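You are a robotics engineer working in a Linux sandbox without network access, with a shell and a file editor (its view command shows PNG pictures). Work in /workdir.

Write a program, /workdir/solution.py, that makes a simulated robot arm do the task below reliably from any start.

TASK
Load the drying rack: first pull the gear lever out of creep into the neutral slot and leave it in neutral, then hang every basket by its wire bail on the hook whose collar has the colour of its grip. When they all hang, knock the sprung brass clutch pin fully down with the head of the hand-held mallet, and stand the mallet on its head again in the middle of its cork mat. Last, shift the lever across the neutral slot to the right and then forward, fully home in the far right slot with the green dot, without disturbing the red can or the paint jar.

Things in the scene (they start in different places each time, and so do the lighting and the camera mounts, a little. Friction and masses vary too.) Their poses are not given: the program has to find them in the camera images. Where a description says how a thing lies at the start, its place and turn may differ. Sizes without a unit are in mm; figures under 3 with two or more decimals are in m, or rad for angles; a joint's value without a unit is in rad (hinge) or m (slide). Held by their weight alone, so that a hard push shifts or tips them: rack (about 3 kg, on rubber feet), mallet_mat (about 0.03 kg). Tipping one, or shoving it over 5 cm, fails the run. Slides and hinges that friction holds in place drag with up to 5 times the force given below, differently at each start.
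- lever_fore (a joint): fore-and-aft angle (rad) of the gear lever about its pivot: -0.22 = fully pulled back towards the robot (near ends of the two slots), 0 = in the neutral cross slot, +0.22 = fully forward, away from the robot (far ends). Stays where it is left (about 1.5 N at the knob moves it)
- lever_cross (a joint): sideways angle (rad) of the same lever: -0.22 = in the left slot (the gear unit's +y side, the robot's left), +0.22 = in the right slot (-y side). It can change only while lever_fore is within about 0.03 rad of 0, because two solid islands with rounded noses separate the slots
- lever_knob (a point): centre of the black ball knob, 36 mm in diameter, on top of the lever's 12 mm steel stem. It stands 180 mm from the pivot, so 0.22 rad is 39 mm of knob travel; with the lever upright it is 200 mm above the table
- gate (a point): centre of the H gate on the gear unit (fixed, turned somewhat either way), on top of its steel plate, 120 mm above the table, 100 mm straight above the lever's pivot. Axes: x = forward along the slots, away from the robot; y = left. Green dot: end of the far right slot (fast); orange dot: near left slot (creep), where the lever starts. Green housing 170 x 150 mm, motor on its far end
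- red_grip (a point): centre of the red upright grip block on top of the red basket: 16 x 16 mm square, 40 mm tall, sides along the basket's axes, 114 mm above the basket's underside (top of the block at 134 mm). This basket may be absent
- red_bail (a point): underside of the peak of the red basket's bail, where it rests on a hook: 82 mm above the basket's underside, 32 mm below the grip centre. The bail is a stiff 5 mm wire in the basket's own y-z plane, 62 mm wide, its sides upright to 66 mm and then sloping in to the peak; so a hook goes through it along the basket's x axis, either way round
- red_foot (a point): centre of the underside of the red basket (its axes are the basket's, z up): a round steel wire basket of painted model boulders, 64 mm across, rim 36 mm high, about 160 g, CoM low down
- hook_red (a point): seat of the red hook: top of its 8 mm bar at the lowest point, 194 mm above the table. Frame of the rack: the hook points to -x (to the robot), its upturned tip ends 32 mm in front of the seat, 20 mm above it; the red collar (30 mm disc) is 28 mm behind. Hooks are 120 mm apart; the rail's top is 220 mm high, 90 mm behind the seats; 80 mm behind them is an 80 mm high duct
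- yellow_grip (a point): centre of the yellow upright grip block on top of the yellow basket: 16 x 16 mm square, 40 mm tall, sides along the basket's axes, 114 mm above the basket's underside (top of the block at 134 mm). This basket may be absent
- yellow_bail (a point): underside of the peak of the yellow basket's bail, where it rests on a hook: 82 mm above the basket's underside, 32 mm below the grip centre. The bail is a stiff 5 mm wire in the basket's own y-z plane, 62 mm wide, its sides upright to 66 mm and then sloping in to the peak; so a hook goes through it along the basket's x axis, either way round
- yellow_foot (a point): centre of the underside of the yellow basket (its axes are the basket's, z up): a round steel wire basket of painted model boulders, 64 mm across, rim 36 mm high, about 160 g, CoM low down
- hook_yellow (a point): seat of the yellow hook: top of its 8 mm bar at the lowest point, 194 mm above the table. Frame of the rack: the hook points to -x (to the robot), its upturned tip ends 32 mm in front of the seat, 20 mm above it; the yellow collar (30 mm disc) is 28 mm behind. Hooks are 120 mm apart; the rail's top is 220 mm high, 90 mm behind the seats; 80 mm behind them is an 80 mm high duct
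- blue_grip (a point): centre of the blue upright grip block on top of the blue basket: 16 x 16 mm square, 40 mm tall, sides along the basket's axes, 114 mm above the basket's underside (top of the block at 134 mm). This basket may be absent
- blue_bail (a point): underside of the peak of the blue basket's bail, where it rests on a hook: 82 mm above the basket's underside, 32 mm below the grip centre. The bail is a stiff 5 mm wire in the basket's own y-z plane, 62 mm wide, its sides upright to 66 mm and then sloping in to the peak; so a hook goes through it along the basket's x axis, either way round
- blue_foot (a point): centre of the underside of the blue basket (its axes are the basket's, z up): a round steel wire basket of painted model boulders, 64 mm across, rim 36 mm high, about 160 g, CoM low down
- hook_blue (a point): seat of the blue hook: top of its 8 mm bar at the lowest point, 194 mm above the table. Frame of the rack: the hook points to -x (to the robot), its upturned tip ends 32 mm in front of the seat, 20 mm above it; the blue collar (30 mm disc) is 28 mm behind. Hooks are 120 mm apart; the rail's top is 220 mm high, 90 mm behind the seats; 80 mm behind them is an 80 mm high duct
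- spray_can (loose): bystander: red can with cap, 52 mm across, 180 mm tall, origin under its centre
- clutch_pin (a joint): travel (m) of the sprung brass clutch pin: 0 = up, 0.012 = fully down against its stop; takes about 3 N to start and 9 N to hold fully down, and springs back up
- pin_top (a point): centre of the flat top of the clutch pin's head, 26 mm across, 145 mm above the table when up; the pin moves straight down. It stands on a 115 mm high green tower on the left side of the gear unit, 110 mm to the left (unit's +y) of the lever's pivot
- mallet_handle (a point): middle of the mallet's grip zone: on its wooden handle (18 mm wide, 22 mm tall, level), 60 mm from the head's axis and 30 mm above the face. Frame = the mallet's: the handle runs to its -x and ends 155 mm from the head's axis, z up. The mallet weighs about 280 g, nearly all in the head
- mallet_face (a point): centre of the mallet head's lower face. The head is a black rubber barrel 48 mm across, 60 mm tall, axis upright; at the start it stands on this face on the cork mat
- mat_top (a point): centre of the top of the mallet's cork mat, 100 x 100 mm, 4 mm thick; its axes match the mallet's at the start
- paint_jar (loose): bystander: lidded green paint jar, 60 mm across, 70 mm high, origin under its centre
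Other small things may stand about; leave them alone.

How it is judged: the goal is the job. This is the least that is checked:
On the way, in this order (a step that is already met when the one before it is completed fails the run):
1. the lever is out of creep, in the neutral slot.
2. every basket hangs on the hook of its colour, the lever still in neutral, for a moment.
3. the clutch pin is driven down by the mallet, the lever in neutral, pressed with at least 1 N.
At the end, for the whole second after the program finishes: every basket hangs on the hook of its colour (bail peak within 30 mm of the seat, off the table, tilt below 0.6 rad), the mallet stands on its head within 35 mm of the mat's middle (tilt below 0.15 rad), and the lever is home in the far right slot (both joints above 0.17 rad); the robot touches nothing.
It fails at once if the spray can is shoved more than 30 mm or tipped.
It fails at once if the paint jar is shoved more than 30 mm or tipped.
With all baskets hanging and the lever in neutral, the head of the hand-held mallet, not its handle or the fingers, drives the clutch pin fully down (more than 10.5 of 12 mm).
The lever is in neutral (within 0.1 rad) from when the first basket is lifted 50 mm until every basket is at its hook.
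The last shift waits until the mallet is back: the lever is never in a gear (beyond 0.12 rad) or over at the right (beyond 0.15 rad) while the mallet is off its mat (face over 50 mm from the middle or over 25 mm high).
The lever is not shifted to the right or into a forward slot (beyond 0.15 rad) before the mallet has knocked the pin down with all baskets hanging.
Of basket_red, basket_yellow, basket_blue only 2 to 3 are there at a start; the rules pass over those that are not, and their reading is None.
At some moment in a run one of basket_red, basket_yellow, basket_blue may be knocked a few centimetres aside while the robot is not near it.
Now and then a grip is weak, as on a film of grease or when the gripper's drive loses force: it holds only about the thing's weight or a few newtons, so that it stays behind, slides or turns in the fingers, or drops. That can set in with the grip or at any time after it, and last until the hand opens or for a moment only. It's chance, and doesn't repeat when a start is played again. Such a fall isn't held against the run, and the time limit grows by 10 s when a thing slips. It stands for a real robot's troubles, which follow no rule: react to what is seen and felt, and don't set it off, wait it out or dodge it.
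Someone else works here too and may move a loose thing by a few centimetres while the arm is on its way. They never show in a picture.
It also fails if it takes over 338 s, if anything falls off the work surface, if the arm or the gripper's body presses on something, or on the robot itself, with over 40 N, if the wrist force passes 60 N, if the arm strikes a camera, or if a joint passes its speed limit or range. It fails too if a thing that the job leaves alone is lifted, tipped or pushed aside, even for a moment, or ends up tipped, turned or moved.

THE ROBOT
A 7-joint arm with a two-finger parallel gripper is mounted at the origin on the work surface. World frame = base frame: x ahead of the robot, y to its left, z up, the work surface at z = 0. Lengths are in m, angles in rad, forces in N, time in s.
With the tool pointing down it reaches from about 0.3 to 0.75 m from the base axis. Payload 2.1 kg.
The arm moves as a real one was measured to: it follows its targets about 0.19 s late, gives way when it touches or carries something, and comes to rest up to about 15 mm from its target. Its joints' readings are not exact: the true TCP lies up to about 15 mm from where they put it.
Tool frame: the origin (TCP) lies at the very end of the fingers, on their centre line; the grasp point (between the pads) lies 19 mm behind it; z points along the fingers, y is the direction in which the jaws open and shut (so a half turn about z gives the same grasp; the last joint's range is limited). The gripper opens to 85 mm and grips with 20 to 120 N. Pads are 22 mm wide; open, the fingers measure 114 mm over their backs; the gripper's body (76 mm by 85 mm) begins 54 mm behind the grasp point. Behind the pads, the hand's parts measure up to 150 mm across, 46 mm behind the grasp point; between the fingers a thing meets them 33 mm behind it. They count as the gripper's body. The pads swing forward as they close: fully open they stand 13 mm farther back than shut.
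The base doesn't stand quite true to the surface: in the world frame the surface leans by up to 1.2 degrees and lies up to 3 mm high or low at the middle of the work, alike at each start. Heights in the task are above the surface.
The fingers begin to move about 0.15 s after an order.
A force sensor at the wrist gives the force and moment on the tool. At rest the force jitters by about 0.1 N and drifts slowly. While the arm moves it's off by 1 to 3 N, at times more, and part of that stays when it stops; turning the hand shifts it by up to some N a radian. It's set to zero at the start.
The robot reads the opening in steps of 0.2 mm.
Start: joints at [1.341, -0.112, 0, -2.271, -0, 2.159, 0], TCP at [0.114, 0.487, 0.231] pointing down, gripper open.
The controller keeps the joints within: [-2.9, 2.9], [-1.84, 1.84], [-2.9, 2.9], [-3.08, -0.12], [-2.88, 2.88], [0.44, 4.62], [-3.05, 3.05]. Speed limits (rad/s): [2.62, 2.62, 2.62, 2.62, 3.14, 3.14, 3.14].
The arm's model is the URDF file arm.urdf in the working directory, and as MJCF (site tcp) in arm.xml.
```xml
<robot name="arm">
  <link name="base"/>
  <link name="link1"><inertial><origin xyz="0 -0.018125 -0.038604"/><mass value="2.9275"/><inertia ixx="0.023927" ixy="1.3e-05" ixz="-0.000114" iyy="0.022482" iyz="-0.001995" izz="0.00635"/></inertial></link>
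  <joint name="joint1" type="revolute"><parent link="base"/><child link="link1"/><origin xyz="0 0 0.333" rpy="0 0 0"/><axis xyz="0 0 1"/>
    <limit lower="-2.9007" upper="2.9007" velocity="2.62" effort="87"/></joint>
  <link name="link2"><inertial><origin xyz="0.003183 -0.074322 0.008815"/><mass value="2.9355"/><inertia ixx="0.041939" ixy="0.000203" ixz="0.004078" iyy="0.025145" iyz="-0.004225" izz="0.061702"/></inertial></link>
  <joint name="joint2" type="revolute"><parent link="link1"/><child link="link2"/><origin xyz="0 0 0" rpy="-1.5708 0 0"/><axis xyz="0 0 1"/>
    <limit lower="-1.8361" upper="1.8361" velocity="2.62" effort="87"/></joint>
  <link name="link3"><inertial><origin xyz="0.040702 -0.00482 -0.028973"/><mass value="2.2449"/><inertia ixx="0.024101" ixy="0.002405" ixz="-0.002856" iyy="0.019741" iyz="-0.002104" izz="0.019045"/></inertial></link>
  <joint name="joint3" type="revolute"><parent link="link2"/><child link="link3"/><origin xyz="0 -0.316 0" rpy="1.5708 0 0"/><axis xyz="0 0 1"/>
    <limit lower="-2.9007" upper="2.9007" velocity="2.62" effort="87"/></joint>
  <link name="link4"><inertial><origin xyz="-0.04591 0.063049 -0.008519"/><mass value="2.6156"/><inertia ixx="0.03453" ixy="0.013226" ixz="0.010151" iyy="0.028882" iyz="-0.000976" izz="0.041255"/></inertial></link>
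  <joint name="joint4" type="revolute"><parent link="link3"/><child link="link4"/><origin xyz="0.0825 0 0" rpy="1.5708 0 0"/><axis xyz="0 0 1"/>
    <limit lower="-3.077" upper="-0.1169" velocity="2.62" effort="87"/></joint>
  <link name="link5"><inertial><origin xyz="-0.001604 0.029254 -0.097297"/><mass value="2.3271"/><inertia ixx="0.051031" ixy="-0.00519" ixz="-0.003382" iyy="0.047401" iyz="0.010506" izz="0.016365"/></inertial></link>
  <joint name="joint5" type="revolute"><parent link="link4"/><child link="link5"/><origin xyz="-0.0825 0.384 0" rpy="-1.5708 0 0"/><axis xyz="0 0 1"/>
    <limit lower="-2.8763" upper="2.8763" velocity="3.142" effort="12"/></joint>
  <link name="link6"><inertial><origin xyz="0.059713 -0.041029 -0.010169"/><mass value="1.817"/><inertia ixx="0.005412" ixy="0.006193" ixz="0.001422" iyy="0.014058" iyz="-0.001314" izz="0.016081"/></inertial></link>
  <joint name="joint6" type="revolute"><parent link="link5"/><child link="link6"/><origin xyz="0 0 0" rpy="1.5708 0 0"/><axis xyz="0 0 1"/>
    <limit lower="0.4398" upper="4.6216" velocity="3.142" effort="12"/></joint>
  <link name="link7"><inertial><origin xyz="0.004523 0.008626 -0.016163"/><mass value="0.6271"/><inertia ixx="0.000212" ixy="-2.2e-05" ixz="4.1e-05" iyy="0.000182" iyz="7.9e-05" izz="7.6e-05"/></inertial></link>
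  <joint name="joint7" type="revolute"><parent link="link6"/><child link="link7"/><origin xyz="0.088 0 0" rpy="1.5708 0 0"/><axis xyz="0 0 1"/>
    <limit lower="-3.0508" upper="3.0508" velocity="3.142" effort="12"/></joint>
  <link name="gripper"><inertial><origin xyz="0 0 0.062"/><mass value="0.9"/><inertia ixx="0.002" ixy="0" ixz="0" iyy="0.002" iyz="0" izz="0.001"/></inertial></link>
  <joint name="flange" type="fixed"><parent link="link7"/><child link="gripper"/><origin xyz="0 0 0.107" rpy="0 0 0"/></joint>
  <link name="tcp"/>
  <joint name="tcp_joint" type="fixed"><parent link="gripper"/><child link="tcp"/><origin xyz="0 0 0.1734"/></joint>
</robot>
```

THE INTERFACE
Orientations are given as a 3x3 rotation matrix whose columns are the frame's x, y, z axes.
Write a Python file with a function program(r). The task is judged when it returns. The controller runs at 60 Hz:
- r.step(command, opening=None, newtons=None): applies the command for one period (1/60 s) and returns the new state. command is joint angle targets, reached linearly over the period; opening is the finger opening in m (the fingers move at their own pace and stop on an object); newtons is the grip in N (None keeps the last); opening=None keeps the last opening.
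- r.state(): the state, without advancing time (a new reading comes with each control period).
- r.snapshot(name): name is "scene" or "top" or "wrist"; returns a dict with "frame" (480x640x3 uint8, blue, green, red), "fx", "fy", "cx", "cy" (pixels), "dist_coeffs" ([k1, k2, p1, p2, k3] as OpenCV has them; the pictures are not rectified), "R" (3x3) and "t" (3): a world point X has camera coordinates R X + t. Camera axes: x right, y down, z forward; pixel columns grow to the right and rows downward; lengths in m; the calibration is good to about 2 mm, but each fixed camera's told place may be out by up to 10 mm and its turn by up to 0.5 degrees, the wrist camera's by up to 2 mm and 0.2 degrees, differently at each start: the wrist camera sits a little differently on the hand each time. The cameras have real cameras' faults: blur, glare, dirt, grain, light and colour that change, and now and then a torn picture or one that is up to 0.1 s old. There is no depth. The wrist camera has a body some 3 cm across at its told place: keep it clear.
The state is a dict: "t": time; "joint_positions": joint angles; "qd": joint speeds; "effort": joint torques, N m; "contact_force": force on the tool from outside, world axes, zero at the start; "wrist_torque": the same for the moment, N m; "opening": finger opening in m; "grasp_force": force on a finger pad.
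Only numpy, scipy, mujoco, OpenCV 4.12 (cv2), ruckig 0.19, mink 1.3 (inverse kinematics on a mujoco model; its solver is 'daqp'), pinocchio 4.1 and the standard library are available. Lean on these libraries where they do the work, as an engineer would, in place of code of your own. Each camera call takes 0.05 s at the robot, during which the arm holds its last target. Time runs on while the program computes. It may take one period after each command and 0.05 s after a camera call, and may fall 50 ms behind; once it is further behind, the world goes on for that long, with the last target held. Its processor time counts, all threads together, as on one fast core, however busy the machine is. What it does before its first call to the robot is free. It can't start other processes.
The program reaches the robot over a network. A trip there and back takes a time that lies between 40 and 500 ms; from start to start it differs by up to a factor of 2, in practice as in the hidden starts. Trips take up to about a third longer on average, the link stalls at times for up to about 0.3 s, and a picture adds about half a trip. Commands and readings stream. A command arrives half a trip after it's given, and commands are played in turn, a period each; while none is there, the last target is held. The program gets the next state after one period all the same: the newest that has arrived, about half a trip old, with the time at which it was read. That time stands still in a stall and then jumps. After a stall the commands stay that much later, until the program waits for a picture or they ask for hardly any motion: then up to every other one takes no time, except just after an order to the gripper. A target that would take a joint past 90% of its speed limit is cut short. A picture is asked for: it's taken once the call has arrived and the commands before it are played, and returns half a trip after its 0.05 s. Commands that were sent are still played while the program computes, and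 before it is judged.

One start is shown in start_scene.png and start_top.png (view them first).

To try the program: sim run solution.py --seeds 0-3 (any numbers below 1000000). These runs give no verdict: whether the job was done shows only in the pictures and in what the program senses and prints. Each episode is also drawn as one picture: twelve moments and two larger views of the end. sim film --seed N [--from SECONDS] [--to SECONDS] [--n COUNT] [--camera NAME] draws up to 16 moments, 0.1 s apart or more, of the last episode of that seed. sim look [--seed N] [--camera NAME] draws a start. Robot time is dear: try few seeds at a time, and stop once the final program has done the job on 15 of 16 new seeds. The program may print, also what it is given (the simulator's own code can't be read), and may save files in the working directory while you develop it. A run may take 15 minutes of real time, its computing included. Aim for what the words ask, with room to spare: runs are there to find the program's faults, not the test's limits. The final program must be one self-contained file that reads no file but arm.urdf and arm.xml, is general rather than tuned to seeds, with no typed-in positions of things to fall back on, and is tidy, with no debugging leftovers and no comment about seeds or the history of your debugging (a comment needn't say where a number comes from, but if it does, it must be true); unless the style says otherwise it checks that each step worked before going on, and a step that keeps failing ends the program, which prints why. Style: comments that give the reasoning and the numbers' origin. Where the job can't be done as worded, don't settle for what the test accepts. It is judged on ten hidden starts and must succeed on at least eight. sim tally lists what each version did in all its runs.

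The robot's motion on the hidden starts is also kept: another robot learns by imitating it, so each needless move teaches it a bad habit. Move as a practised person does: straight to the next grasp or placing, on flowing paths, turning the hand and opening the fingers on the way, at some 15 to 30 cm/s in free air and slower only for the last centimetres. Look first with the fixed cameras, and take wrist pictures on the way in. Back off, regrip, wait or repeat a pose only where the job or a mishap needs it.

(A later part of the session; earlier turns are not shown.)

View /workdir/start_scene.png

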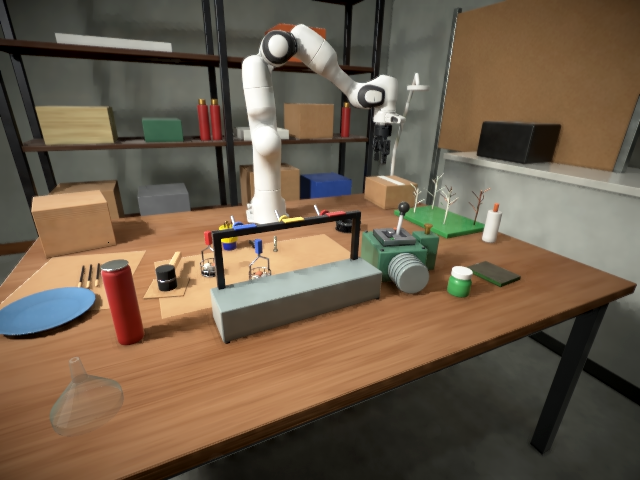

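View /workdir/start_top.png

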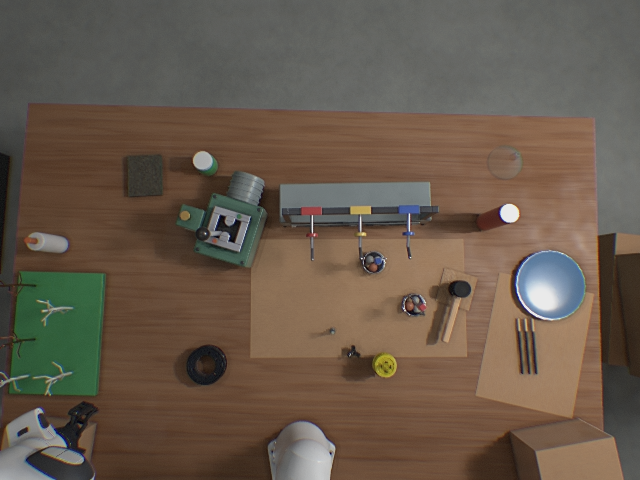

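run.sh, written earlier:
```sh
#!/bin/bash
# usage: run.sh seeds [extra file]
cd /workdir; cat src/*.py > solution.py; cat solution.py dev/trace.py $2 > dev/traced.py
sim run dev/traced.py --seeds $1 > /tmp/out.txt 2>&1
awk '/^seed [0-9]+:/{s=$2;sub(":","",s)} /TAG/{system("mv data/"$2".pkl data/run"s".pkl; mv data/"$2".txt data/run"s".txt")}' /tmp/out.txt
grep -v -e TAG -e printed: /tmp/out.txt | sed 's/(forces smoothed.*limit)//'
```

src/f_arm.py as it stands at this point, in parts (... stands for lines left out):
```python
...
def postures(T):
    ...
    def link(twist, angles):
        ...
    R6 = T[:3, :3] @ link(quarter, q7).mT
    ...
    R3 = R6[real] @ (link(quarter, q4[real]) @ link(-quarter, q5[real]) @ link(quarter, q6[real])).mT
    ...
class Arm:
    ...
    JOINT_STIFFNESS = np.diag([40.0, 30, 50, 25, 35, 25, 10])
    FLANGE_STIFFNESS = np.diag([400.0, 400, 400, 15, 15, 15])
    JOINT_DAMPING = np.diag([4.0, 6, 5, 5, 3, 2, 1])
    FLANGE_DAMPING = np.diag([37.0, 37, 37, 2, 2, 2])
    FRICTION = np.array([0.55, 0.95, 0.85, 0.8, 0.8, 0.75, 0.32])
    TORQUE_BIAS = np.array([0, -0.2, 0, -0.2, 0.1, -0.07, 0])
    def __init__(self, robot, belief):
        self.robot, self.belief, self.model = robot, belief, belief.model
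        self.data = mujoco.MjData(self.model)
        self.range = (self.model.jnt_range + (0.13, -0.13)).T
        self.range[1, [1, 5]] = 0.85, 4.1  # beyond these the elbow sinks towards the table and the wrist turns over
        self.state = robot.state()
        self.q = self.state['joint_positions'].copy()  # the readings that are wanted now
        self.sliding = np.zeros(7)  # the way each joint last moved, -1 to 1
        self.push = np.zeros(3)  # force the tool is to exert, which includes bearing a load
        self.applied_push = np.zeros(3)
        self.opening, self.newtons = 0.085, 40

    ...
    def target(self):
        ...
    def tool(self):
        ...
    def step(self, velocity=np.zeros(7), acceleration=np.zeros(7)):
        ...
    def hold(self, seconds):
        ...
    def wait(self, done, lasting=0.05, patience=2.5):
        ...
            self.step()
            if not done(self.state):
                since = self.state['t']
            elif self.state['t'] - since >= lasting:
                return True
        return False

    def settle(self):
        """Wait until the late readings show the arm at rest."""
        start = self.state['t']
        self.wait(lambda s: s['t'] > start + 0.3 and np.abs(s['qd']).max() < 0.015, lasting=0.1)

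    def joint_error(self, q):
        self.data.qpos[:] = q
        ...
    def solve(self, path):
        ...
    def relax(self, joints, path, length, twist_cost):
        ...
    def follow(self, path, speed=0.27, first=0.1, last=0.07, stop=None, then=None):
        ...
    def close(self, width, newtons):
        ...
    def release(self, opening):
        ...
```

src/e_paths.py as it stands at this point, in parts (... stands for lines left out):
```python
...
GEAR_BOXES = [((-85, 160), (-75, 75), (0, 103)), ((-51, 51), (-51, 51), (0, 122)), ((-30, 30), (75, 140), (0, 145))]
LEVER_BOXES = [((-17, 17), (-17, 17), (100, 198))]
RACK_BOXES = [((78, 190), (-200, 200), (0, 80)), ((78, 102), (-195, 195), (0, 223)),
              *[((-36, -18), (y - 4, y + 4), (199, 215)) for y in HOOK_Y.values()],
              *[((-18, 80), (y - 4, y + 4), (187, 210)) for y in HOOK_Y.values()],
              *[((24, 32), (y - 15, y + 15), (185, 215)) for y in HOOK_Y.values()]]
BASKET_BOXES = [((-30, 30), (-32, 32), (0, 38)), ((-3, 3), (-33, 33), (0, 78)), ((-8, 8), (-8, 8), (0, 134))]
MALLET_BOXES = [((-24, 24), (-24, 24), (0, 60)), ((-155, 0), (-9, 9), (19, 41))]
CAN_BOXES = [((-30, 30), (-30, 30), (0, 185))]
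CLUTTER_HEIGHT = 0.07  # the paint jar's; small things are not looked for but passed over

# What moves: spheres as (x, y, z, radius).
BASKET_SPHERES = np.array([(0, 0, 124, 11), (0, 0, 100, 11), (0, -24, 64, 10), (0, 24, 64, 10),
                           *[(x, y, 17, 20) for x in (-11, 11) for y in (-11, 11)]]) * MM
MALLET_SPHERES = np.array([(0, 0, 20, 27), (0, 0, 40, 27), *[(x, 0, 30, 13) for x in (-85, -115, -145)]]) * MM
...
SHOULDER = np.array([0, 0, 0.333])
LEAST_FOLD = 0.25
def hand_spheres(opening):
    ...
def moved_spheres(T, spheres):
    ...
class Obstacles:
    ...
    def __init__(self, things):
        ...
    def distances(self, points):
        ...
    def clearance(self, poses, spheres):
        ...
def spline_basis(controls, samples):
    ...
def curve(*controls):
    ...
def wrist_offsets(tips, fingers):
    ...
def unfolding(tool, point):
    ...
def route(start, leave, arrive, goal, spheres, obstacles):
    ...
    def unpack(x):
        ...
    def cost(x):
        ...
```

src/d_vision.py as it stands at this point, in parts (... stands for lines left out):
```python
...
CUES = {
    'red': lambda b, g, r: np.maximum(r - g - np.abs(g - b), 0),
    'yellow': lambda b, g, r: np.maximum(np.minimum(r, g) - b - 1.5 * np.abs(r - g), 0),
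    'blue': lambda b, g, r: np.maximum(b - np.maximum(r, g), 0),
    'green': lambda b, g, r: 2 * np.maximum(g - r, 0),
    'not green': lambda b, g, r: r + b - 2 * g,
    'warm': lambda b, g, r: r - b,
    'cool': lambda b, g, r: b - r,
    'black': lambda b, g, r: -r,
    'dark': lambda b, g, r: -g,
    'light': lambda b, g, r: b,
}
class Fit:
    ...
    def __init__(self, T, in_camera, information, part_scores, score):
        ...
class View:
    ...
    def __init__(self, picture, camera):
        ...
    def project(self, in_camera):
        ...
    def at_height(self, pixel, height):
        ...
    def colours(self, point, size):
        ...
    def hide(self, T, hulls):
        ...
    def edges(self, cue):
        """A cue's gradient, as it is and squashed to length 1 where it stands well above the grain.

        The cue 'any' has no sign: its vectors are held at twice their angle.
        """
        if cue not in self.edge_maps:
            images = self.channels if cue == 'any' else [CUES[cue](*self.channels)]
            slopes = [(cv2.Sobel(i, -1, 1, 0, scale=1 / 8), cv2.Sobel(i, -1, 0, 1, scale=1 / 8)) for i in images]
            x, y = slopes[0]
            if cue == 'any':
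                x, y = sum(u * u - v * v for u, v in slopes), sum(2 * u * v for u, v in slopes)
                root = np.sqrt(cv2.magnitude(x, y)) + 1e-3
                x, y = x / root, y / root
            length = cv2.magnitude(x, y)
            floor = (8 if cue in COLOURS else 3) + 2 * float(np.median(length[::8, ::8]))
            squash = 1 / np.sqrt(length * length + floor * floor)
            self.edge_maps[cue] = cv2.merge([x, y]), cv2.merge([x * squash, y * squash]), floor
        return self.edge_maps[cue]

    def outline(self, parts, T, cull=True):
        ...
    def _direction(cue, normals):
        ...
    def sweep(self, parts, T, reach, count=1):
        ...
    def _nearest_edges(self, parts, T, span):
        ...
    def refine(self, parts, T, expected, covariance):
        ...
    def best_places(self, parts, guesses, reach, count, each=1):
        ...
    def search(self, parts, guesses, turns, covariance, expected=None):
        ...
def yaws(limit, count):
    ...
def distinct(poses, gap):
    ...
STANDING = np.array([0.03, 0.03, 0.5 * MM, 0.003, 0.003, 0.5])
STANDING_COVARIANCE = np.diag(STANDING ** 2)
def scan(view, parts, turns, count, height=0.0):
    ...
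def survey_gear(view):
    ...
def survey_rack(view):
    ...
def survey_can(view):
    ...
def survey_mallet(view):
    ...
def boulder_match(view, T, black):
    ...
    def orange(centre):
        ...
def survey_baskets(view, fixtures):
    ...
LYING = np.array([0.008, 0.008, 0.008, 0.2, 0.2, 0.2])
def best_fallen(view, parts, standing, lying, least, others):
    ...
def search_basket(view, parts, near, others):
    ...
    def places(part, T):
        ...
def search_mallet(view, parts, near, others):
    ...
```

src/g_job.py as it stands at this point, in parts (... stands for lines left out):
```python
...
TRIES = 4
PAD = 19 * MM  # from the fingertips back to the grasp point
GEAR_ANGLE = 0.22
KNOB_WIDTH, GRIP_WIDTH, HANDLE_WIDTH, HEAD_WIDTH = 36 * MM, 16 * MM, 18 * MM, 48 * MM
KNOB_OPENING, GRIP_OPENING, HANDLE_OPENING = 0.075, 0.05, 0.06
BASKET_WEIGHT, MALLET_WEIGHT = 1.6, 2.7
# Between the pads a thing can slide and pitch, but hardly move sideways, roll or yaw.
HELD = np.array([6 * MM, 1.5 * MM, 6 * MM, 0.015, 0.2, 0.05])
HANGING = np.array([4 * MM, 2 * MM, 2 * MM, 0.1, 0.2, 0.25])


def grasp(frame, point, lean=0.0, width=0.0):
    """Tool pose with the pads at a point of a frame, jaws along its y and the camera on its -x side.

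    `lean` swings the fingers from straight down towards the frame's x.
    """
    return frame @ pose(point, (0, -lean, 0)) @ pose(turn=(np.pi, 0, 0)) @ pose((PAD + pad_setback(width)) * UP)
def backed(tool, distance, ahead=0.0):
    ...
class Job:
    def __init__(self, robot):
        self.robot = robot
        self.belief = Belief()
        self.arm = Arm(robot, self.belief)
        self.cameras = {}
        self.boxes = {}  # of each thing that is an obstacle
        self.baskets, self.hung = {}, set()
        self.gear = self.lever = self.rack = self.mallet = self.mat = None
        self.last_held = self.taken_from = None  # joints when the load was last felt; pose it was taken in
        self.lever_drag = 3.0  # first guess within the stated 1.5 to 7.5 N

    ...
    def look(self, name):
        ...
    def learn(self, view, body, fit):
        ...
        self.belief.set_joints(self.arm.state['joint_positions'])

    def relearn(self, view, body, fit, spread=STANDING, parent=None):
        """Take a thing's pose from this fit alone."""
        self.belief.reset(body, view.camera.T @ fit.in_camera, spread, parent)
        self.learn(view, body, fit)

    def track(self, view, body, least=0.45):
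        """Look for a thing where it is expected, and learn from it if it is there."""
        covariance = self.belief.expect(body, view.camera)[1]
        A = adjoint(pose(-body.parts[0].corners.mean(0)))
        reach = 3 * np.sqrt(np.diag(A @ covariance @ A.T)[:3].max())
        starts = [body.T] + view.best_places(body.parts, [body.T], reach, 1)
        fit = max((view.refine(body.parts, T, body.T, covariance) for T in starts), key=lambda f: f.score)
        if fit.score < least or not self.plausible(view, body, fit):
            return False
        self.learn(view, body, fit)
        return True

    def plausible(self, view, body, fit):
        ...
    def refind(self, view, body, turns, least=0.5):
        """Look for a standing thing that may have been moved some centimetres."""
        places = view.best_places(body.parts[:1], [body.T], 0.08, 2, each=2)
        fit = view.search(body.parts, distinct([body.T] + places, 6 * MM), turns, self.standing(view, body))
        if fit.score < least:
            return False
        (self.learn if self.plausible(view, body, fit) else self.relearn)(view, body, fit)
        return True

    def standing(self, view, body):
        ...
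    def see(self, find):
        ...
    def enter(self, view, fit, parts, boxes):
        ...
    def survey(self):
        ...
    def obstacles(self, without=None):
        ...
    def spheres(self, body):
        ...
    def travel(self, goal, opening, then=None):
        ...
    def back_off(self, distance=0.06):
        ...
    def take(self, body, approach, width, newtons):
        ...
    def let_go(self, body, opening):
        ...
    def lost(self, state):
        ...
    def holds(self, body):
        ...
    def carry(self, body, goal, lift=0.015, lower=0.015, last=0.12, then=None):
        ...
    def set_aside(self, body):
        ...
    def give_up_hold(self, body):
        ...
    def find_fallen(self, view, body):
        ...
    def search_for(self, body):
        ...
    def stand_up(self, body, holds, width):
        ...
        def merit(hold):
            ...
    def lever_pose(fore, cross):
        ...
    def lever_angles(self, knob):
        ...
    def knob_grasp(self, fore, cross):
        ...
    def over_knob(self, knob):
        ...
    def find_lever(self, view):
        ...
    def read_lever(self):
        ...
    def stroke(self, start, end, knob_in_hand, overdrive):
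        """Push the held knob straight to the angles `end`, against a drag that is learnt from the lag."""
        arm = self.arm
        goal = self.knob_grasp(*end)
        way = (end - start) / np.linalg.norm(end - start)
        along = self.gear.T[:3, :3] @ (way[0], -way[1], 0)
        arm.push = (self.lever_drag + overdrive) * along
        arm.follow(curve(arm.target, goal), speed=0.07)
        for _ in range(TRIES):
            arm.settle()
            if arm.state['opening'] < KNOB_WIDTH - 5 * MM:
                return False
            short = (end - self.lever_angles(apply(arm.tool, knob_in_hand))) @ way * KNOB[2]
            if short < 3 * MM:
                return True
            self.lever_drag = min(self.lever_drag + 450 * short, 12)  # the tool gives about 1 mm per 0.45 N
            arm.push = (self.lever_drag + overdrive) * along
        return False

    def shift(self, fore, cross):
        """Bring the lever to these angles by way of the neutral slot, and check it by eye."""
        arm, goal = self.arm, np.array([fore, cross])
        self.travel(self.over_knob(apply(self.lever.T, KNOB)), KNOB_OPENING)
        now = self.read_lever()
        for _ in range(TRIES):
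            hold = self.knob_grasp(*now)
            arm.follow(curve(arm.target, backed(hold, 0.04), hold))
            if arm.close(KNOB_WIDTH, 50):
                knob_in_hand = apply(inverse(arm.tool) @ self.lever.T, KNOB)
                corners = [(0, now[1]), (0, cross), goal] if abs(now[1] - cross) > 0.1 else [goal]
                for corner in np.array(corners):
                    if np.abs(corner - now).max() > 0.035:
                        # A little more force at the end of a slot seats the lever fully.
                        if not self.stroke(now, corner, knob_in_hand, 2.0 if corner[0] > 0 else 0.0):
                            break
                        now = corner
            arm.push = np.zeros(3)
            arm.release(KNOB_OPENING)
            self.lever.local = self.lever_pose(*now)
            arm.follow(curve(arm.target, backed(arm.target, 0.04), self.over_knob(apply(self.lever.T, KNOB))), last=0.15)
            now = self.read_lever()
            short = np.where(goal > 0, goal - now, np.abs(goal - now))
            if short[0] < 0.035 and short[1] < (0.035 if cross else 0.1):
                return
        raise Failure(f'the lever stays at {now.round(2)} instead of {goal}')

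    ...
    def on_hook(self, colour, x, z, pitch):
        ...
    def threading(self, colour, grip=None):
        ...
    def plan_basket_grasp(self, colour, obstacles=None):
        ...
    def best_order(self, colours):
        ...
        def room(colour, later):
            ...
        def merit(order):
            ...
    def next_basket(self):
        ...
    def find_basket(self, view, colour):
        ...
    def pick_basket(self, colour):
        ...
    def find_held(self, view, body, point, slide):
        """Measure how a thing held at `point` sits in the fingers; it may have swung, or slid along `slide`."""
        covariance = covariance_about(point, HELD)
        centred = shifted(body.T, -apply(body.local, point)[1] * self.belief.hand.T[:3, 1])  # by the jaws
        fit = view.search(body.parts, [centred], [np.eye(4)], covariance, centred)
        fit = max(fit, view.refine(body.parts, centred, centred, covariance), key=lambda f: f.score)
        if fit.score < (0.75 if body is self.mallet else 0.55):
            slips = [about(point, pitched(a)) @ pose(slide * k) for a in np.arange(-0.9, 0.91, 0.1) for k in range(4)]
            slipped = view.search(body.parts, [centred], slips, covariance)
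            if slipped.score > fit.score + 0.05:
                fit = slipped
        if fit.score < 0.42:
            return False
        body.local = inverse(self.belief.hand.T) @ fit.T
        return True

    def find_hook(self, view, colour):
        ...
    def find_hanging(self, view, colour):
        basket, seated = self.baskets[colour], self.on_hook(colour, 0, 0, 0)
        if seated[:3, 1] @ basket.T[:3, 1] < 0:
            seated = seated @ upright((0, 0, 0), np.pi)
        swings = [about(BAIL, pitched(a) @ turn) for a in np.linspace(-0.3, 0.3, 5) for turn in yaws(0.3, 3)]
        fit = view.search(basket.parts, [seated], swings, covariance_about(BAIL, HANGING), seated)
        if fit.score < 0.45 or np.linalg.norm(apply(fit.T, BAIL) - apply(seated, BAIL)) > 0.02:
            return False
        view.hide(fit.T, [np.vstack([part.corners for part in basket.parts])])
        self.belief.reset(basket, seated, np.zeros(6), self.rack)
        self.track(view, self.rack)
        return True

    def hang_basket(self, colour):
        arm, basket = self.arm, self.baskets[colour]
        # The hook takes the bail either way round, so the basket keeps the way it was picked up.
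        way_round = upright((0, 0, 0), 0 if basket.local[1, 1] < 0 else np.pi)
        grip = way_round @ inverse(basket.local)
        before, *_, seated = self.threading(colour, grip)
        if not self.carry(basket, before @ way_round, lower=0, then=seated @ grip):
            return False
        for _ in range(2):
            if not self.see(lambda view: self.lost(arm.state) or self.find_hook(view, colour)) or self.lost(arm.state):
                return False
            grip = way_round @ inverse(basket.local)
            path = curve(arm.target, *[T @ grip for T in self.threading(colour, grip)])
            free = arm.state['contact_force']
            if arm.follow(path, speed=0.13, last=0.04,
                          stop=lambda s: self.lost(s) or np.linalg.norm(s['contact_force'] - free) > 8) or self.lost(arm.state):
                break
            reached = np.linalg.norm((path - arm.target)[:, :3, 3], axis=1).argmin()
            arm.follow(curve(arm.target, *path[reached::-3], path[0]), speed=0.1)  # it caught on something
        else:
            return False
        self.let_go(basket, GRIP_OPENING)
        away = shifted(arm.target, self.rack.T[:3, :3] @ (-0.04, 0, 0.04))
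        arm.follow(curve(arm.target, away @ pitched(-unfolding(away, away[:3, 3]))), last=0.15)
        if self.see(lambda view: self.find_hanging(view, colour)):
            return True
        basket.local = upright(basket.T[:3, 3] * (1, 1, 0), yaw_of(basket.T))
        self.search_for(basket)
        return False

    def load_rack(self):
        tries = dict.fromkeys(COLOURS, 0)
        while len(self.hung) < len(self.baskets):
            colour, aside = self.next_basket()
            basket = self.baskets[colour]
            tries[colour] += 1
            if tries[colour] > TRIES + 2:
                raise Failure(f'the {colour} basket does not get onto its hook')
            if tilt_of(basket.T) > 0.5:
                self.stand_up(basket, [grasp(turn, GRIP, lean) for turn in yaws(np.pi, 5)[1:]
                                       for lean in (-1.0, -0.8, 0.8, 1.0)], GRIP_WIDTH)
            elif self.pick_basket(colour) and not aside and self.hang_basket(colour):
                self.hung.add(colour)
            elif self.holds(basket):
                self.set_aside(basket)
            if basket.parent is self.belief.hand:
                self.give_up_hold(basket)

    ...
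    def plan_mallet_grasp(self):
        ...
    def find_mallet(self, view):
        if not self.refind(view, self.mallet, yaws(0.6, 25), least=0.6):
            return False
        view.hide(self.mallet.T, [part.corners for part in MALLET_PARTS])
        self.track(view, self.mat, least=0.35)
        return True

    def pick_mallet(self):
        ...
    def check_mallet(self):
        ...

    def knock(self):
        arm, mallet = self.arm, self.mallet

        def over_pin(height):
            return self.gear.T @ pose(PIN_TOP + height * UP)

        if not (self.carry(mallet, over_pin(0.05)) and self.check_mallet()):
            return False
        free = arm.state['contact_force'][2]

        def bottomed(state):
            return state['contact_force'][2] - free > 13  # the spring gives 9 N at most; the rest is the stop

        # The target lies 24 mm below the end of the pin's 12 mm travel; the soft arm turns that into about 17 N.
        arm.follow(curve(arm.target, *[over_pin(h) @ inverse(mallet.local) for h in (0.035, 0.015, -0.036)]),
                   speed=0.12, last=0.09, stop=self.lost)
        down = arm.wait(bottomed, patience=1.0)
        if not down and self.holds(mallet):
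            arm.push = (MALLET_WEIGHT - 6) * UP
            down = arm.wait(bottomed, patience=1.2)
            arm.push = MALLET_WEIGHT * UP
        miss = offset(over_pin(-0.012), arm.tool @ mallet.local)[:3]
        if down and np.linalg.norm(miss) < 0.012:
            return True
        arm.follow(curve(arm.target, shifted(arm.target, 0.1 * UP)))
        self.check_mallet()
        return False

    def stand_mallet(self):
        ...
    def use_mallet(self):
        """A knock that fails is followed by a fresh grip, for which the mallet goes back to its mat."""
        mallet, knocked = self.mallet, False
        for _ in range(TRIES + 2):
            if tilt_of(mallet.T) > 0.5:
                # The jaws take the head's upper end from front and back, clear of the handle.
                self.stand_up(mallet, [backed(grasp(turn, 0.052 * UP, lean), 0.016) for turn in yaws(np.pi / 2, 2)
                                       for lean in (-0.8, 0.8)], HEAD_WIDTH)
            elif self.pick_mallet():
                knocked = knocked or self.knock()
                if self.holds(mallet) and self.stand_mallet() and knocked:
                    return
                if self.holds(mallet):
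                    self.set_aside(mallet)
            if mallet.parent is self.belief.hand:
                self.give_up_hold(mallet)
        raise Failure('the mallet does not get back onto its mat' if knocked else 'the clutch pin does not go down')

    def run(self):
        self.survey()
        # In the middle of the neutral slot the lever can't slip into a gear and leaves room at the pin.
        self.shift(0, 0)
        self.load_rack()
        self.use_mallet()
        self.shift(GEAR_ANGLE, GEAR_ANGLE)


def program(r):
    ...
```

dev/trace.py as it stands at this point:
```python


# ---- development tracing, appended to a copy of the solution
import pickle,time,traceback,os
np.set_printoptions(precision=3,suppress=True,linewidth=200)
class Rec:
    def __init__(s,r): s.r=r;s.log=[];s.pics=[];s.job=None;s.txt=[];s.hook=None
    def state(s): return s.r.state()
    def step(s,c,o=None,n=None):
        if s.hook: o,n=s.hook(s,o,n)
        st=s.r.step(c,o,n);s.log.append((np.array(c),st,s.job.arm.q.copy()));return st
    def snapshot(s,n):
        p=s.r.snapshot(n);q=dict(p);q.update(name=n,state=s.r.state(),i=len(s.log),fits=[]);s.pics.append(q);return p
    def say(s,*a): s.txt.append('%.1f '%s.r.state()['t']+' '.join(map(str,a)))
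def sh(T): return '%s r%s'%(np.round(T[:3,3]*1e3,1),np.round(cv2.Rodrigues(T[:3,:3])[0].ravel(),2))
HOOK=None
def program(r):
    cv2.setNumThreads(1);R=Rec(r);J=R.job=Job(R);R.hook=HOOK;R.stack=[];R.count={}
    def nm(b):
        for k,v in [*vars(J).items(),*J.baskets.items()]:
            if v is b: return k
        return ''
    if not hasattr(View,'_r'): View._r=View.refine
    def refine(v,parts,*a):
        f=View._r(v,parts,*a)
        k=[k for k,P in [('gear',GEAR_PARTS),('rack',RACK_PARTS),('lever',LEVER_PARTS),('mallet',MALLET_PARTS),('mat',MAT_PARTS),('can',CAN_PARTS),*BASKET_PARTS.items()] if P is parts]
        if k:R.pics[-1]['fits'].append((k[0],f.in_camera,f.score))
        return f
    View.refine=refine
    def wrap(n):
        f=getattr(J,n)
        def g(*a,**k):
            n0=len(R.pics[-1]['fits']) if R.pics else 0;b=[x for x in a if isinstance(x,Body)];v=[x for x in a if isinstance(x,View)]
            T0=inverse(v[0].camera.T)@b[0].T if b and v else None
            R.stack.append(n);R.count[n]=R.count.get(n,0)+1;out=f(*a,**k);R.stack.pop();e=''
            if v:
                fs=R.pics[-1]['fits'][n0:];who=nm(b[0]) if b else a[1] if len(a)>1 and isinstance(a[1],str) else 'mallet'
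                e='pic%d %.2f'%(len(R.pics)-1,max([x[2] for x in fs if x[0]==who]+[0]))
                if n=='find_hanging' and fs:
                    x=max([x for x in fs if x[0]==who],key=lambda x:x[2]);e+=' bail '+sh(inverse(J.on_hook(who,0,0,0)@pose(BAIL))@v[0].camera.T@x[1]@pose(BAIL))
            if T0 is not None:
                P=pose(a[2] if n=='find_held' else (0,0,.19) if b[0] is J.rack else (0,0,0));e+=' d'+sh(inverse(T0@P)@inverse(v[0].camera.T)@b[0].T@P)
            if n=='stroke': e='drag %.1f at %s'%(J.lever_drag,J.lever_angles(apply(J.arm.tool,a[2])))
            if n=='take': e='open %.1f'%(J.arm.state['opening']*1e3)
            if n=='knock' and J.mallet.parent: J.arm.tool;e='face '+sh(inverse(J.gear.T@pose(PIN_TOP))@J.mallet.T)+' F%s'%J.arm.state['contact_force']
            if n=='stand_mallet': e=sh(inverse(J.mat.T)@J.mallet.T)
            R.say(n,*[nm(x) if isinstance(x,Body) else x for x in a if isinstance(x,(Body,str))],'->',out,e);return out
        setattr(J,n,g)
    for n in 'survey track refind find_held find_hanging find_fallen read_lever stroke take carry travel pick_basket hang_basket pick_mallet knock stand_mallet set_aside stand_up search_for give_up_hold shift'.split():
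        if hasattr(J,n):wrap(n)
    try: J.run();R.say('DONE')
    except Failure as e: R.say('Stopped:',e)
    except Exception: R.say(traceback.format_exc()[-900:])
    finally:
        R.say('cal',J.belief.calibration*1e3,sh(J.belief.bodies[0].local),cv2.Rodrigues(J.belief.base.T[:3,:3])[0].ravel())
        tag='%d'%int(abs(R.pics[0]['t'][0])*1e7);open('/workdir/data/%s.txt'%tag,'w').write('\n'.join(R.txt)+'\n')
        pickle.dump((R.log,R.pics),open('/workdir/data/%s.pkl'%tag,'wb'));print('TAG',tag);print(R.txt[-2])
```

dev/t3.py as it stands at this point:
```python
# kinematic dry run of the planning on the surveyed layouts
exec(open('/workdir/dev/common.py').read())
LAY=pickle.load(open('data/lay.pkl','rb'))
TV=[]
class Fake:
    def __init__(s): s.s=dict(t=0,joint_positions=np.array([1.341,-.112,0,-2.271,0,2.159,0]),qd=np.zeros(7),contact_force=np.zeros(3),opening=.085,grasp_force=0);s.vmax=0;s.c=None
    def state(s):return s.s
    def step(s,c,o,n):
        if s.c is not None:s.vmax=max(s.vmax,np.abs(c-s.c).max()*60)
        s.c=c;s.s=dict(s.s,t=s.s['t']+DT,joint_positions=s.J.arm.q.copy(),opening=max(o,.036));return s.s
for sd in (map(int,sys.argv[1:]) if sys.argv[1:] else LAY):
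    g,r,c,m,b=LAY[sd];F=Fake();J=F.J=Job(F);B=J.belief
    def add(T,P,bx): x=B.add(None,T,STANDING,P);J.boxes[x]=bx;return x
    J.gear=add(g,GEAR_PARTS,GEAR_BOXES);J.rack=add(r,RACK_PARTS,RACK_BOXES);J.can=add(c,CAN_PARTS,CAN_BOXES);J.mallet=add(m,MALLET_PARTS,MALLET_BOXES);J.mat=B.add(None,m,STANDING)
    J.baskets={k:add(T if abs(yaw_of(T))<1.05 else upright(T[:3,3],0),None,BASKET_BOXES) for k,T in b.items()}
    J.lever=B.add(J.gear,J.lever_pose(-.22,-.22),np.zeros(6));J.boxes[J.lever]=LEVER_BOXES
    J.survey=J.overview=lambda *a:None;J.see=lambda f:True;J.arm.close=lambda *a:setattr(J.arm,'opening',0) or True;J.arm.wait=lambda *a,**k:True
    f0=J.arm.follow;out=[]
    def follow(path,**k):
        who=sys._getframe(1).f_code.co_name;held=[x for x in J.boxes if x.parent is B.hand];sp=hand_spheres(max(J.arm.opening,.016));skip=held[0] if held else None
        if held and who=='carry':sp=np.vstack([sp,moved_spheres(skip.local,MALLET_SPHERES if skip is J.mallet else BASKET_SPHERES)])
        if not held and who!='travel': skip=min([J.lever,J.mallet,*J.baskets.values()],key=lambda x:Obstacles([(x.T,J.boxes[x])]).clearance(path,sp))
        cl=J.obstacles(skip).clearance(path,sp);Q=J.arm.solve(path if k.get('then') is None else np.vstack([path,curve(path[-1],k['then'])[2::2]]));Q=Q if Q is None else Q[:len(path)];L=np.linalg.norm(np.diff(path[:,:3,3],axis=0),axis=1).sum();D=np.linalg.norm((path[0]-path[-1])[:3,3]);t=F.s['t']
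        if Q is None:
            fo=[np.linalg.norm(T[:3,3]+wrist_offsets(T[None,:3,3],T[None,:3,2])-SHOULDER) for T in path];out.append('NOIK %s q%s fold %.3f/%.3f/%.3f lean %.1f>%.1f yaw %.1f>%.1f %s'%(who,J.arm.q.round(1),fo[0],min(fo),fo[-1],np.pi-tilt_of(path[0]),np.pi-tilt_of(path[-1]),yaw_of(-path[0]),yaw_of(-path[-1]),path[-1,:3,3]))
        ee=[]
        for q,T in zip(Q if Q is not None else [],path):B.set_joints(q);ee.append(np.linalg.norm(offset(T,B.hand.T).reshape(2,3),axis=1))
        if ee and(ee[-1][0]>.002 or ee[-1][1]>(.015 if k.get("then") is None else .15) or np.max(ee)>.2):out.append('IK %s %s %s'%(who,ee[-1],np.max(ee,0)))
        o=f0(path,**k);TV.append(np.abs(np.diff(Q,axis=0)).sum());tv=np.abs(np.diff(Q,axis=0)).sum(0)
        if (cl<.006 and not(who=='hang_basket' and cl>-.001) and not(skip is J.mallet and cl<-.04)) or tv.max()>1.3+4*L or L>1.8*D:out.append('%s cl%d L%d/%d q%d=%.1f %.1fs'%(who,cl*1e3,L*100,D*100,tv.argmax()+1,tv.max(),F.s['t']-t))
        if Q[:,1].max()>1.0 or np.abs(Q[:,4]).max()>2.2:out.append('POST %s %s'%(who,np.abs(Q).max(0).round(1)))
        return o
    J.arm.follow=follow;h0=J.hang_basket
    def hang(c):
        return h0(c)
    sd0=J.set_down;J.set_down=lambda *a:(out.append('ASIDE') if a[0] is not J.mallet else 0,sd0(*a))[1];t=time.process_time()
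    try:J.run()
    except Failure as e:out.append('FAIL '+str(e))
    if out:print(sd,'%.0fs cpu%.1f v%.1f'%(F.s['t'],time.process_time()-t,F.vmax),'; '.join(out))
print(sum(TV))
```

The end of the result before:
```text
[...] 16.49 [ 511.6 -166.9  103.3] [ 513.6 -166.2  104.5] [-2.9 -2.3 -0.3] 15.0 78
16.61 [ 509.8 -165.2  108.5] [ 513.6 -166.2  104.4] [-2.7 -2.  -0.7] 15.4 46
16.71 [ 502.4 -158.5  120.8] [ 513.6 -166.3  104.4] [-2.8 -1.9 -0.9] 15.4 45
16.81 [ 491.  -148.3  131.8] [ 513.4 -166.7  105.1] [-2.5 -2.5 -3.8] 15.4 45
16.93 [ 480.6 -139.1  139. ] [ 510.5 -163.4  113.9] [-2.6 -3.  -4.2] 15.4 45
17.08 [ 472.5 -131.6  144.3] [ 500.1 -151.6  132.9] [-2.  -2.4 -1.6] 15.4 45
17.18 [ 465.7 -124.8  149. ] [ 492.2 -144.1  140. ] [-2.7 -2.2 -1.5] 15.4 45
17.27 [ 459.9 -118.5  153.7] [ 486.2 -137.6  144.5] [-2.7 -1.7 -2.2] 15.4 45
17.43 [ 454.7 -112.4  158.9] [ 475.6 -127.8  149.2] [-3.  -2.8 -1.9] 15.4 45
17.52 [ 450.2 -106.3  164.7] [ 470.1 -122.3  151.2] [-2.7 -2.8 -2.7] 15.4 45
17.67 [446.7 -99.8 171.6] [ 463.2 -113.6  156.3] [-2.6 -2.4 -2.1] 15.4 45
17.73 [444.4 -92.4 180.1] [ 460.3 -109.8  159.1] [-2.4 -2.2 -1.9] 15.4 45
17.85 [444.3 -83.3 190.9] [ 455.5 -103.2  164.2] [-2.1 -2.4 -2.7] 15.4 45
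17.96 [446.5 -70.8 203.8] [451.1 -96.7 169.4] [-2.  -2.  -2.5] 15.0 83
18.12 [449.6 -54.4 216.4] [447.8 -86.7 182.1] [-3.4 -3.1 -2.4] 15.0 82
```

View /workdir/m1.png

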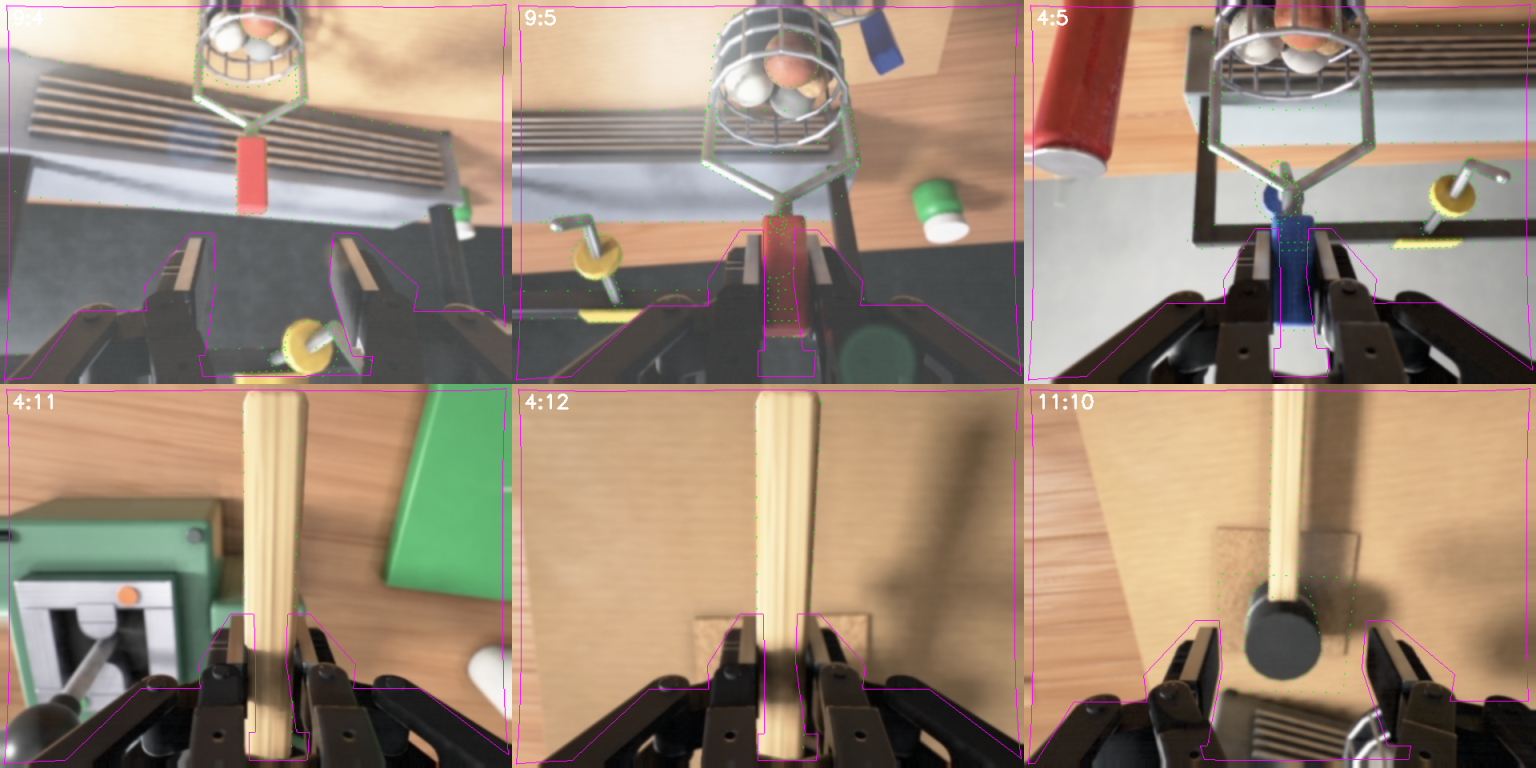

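```bash
cd /workdir; export OMP_NUM_THREADS=1; python - <<'E'
def edit(f,*pairs):
    s=open(f).read()
    for a,b in pairs:
        assert a in s,a
        s=s.replace(a,b)
    open(f,'w').write(s)
open('dev/ed.py','w').write('''def edit(f,*pairs):
    s=open(f).read()
    for a,b in pairs:
        assert a in s,a
        s=s.replace(a,b)
    open(f,'w').write(s)
''')
edit('src/f_arm.py',("self.range[1, [1, 5]] = 0.85, 4.1  # beyond these the elbow sinks towards the table and the wrist turns over","self.range[1, 1] = 0.85  # beyond this the elbow sinks towards the table\n        self.range[:, 4] = -2.1, 2.1  # and beyond these the wrist turns over"))
edit('src/e_paths.py',("CAN_BOXES = [((-30, 30), (-30, 30), (0, 185))]","CAN_BOXES = [((-40, 40), (-40, 40), (0, 190))]  # drawn large: it must not be touched, and may be moved"))
edit('src/d_vision.py',("squash = 1 / np.sqrt(","squash = (self.clear > 0) / np.sqrt("))
edit('src/g_job.py',
("def track(self, view, body, least=0.45):","def track(self, view, body, least=0.45, guesses=1):"),
("view.best_places(body.parts, [body.T], reach, 1)","view.best_places(body.parts, [body.T], reach, guesses, guesses)"),
("self.track(view, self.mat, least=0.35)","self.track(view, self.mat, least=0.52, guesses=6)"),
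("        (self.learn if self.plausible(view, body, fit) else self.relearn)(view, body, fit)\n","""        unmoved = np.linalg.norm((fit.T - body.T)[:2, 3]) < 7 * MM and self.plausible(view, body, fit)
        (self.learn if unmoved else self.relearn)(view, body, fit)
"""),
("""        body.local = inverse(self.belief.hand.T) @ fit.T
""","""        # Of a well-held mallet only the handle shows, which tells less than the grasp did: ignore small changes.
        shift, turn = np.linalg.norm(offset(centred @ pose(point), fit.T @ pose(point)).reshape(2, 3), axis=1)
        steady = body is self.mallet and shift < 0.009 and turn < 0.2
        body.local = inverse(self.belief.hand.T) @ (centred if steady else fit.T)
"""),
("self.lever_drag = 3.0  # first guess within the stated 1.5 to 7.5 N","self.lever_drag = np.full(2, 4.0)  # fore and cross; first guess within the stated 1.5 to 7.5 N"),
("""        arm.push = (self.lever_drag + overdrive) * along
        arm.follow(curve(arm.target, goal), speed=0.07)
        for _ in range(TRIES):
            arm.settle()
            if arm.state['opening'] < KNOB_WIDTH - 5 * MM:
                return False
            short = (end - self.lever_angles(apply(arm.tool, knob_in_hand))) @ way * KNOB[2]
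            if short < 3 * MM:
                return True
            self.lever_drag = min(self.lever_drag + 450 * short, 12)  # the tool gives about 1 mm per 0.45 N
            arm.push = (self.lever_drag + overdrive) * along
""","""        axis = np.abs(way).argmax()

        def short():
            return (end - self.lever_angles(apply(arm.tool, knob_in_hand))) @ way * KNOB[2]

        arm.push = (self.lever_drag[axis] + overdrive) * along
        arm.follow(curve(arm.target, goal), speed=0.08)
        for _ in range(TRIES):
            arm.settle(unless=lambda: short() < 2.5 * MM)
            if arm.state['opening'] < KNOB_WIDTH - 5 * MM:
                return False
            if short() < 3 * MM:
                return True
            self.lever_drag[axis] = min(self.lever_drag[axis] + 600 * short(), 12)  # the tool gives about 1 mm per 0.6 N
            arm.push = (self.lever_drag[axis] + overdrive) * along
"""),
("""            short = np.where(goal > 0, goal - now, np.abs(goal - now))
            if short[0] < 0.035 and short[1] < (0.035 if cross else 0.1):
""","""            # Between the islands the gate itself holds the lever in neutral, so there the check can be loose.
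            if (goal - now < 0.03).all() if goal.any() else (np.abs(now) < (0.05, 0.08)).all():
"""),
("""    def load_rack(self):
        tries = dict.fromkeys(COLOURS, 0)
""",'''    def bare_hooks(self):
        """Colours of hung baskets whose hook the top camera shows clear of the arm, and empty."""
        view, bare = self.look('top'), set()
        outer_arm = apply(self.belief.base.T, [*self.belief.data.xanchor[3:], self.belief.hand.local[:3, 3]])
        view.hide(np.eye(4), [rod(a, b, 0.11) for a, b in itertools.pairwise(outer_arm)])
        for colour in self.hung:
            basket = self.baskets[colour]
            if view.outline(basket.parts[:1], basket.T):
                fit = view.search(basket.parts, [basket.T], SWINGS, covariance_about(BAIL, 2 * HANGING), basket.T)
                if fit.score < 0.45 or fit.part_scores[1] < 0.45:
                    bare.add(colour)
        return bare

    def all_hang(self):
        """Check that no basket has been knocked off its hook; one that has is taken to be below it."""
        fallen = self.bare_hooks()
        for colour in fallen and fallen & self.bare_hooks():
            self.hung.remove(colour)
        return len(self.hung) == len(self.baskets)

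    def load_rack(self):
        tries = dict.fromkeys(COLOURS, 0)
        for colour, basket in self.baskets.items():
            if colour not in self.hung and basket.parent is self.rack:
                self.travel(backed(grasp(self.on_hook(colour, 0, 0, 0), GRIP, 0.3), 0.06), GRIP_OPENING)
                if self.check_hanging(colour):
                    self.hung.add(colour)
'''),
("; one that has is taken to be below it.","."),
("""        if self.see(lambda view: self.find_hanging(view, colour)):
            return True
        basket.local = upright(basket.T[:3, 3] * (1, 1, 0), yaw_of(basket.T))
""",'''        return self.check_hanging(colour)

    def check_hanging(self, colour):
        """Look at the hook; if the basket is not on it, find where it fell."""
        basket = self.baskets[colour]
        if self.see(lambda view: self.find_hanging(view, colour)):
            return True
        self.belief.reset(basket, upright(basket.T[:3, 3] * (1, 1, 0), yaw_of(basket.T)), STANDING)
'''),
("        swings = [about(BAIL, pitched(a) @ turn) for a in np.linspace(-0.3, 0.3, 5) for turn in yaws(0.3, 3)]\n",""),("[seated], swings,","[seated], SWINGS,"),
("0.1, 0.2, 0.25])\n","0.1, 0.2, 0.25])\nSWINGS = [about(BAIL, pitched(a) @ turn) for a in np.linspace(-0.3, 0.3, 5) for turn in yaws(0.3, 3)]\n"),
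("over_pin(0.05)) and self.check_mallet()):","over_pin(0.05)) and self.all_hang() and self.check_mallet()):"),
("""                self.give_up_hold(mallet)
""","""                self.give_up_hold(mallet)
            self.load_rack()
"""),
("""        self.shift(GEAR_ANGLE, GEAR_ANGLE)
""","""        if not self.all_hang():
            self.load_rack()
        self.shift(GEAR_ANGLE, GEAR_ANGLE)
        if not self.all_hang():
            raise Failure('a basket came off its hook during the last shift')
"""))
edit('src/f_arm.py',('''    def settle(self):
        """Wait until the late readings show the arm at rest."""''','''    def settle(self, unless):
        """Wait until the late readings show the arm at rest, or `unless` is true."""'''),("lambda s: s['t'] > start + 0.3 and np.abs(s['qd']).max() < 0.015, lasting=0.1)","lambda s: unless() or (s['t'] > start + 0.5 and np.abs(s['qd']).max() < 0.015), lasting=0.03)"))
edit('dev/trace.py',("set_aside stand_up","bare_hooks set_aside stand_up"),("            if n=='take'","            if n=='bare_hooks': e=' '.join('%s %.2f'%(c,max([x[2] for x in R.pics[-1]['fits'] if x[0]==c]+[0])) for c in J.hung)\n            if n=='find_fallen': e+=' at '+sh(a[1].T)+' tilt %.2f'%tilt_of(a[1].T)\n            if n=='take'"))
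edit('dev/t3.py',("J.see=lambda f:True;","J.see=lambda f:True;J.all_hang=lambda:True;"))
E
python dev/t3.py | cut -c1-200
cat > dev/drop.sh <<'E'
#!/bin/bash
# usage: drop.sh seeds "{(caller,nth call):steps into its carry}"
cat > /tmp/hook.py <<F
def HOOK(R,o,n):
    D=R.__dict__.setdefault('drops',$2)
    if len(R.stack)>1 and R.stack[-1]=='carry':
        k=(R.stack[-2],R.count[R.stack[-2]])
        if k in D:
            D[k]-=1
            if -20<D[k]<=0: return (0.03 if k[0]=='hang_basket' else 0.0185),n
    return o,n
F
/workdir/dev/run.sh $1 /tmp/hook.py
E
chmod +x dev/drop.sh; dev/drop.sh 2,12 "{('hang_basket',1):65,('knock',1):80}" | grep -v drawn; for s in 2 12; do echo == $s; grep -E "False|fallen|search|aside|stand_up|bare|knock|Stop|Error" data/run$s.txt | grep -v "rack -> False" | sed 's/-> True//; s/  */ /g' | cut -c1-150; done
```

```text
5 49s cpu3.0 v2.3 travel cl24 L31/30 q7=2.8 3.2s
10 45s cpu2.9 v1.8 carry cl3 L78/75 q7=1.5 3.5s; carry cl3 L77/74 q7=1.5 3.4s
15 42s cpu2.6 v1.8 carry cl9 L20/17 q3=2.4 2.5s
18 47s cpu2.8 v1.7 carry cl4 L89/86 q4=1.7 3.8s; carry cl4 L88/86 q2=1.5 3.8s
21 48s cpu2.9 v2.2 take cl15 L13/8 q6=1.9 2.1s
40 50s cpu2.9 v2.1 carry cl3 L27/15 q3=2.0 2.5s
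41 18s cpu1.4 v1.5 NOIK hang_basket q[ 1.1  0.8 -1.7 -2.  -2.1  4.3  2.4] fold 0.375/0.375/0.438 lean 0.3>0.3 yaw -0.1>-0.1 [ 0.586 -0.023  0.212]; FAIL the path leaves the reach of the arm
49 39s cpu2.2 v1.8 take cl4 L9/8 q2=0.2 1.0s
55 41s cpu2.2 v1.8 carry cl3 L82/78 q2=1.6 3.6s; carry cl3 L80/78 q2=1.4 3.5s
77 47s cpu3.0 v1.8 carry cl5 L34/26 q6=1.7 2.4s
4975.426286783617
seed 2: ran (7.83 s, 0.65 s of it while the program computed)
  peaks : {'wrist_N': 5.4, 'joint_speed': 0.38}
    6.2 /dev/traced.py", line 1654, in program
        try: J.run();R.say('DONE')
             ~~~~~^^
      File "/workdir/dev/traced.py", line 1586, in run
        self.shift(0, 0)
        ~~~~~~~~~~^^^^^^
      File "/workdir/dev/traced.py", line 1636, in g
        R.stack.append(n);R.count[n]=R.count.get(n,0)+1;out=f(*a,**k);R.stack.pop();e=''
                                                            ~^^^^^^^^
      File "/workdir/dev/traced.py", line 1258, in shift
        if not self.stroke(now, corner, knob_in_hand, 2.0 if corner[0] > 0 else 0.0):
               ~~~~~~~~~~~^^^^^^^^^^^^^^^^^^^^^^^^^^^^^^^^^^^^^^^^^^^^^^^^^^^^^^^^^^
      File "/workdir/dev/traced.py", line 1644, in g
        if n=='stroke': e='drag %.1f at %s'%(J.lever_drag,J.lever_angles(apply(J.arm.tool,a[2])))
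                          ~~~~~~~~~~~~~~~~~^~~~~~~~~~~~~~~~~~~~~~~~~~~~~~~~~~~~~~~~~~~~~~~~~~~~~~
    TypeError: only length-1 arrays can be converted to Python scalars
seed 12: ran (10.09 s, 1.02 s of it while the program computed)
  peaks : {'wrist_N': 7.0, 'joint_speed': 0.33}
    8.4 /dev/traced.py", line 1654, in program
        try: J.run();R.say('DONE')
             ~~~~~^^
      File "/workdir/dev/traced.py", line 1586, in run
        self.shift(0, 0)
        ~~~~~~~~~~^^^^^^
      File "/workdir/dev/traced.py", line 1636, in g
        R.stack.append(n);R.count[n]=R.count.get(n,0)+1;out=f(*a,**k);R.stack.pop();e=''
                                                            ~^^^^^^^^
      File "/workdir/dev/traced.py", line 1258, in shift
        if not self.stroke(now, corner, knob_in_hand, 2.0 if corner[0] > 0 else 0.0):
               ~~~~~~~~~~~^^^^^^^^^^^^^^^^^^^^^^^^^^^^^^^^^^^^^^^^^^^^^^^^^^^^^^^^^^
      File "/workdir/dev/traced.py", line 1644, in g
        if n=='stroke': e='drag %.1f at %s'%(J.lever_drag,J.lever_angles(apply(J.arm.tool,a[2])))
                          ~~~~~~~~~~~~~~~~~^~~~~~~~~~~~~~~~~~~~~~~~~~~~~~~~~~~~~~~~~~~~~~~~~~~~~~
    TypeError: only length-1 arrays can be converted to Python scalars
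2 run
== 2
TypeError: only length-1 arrays can be converted to Python scalars
== 12
TypeError: only length-1 arrays can be converted to Python scalars
```

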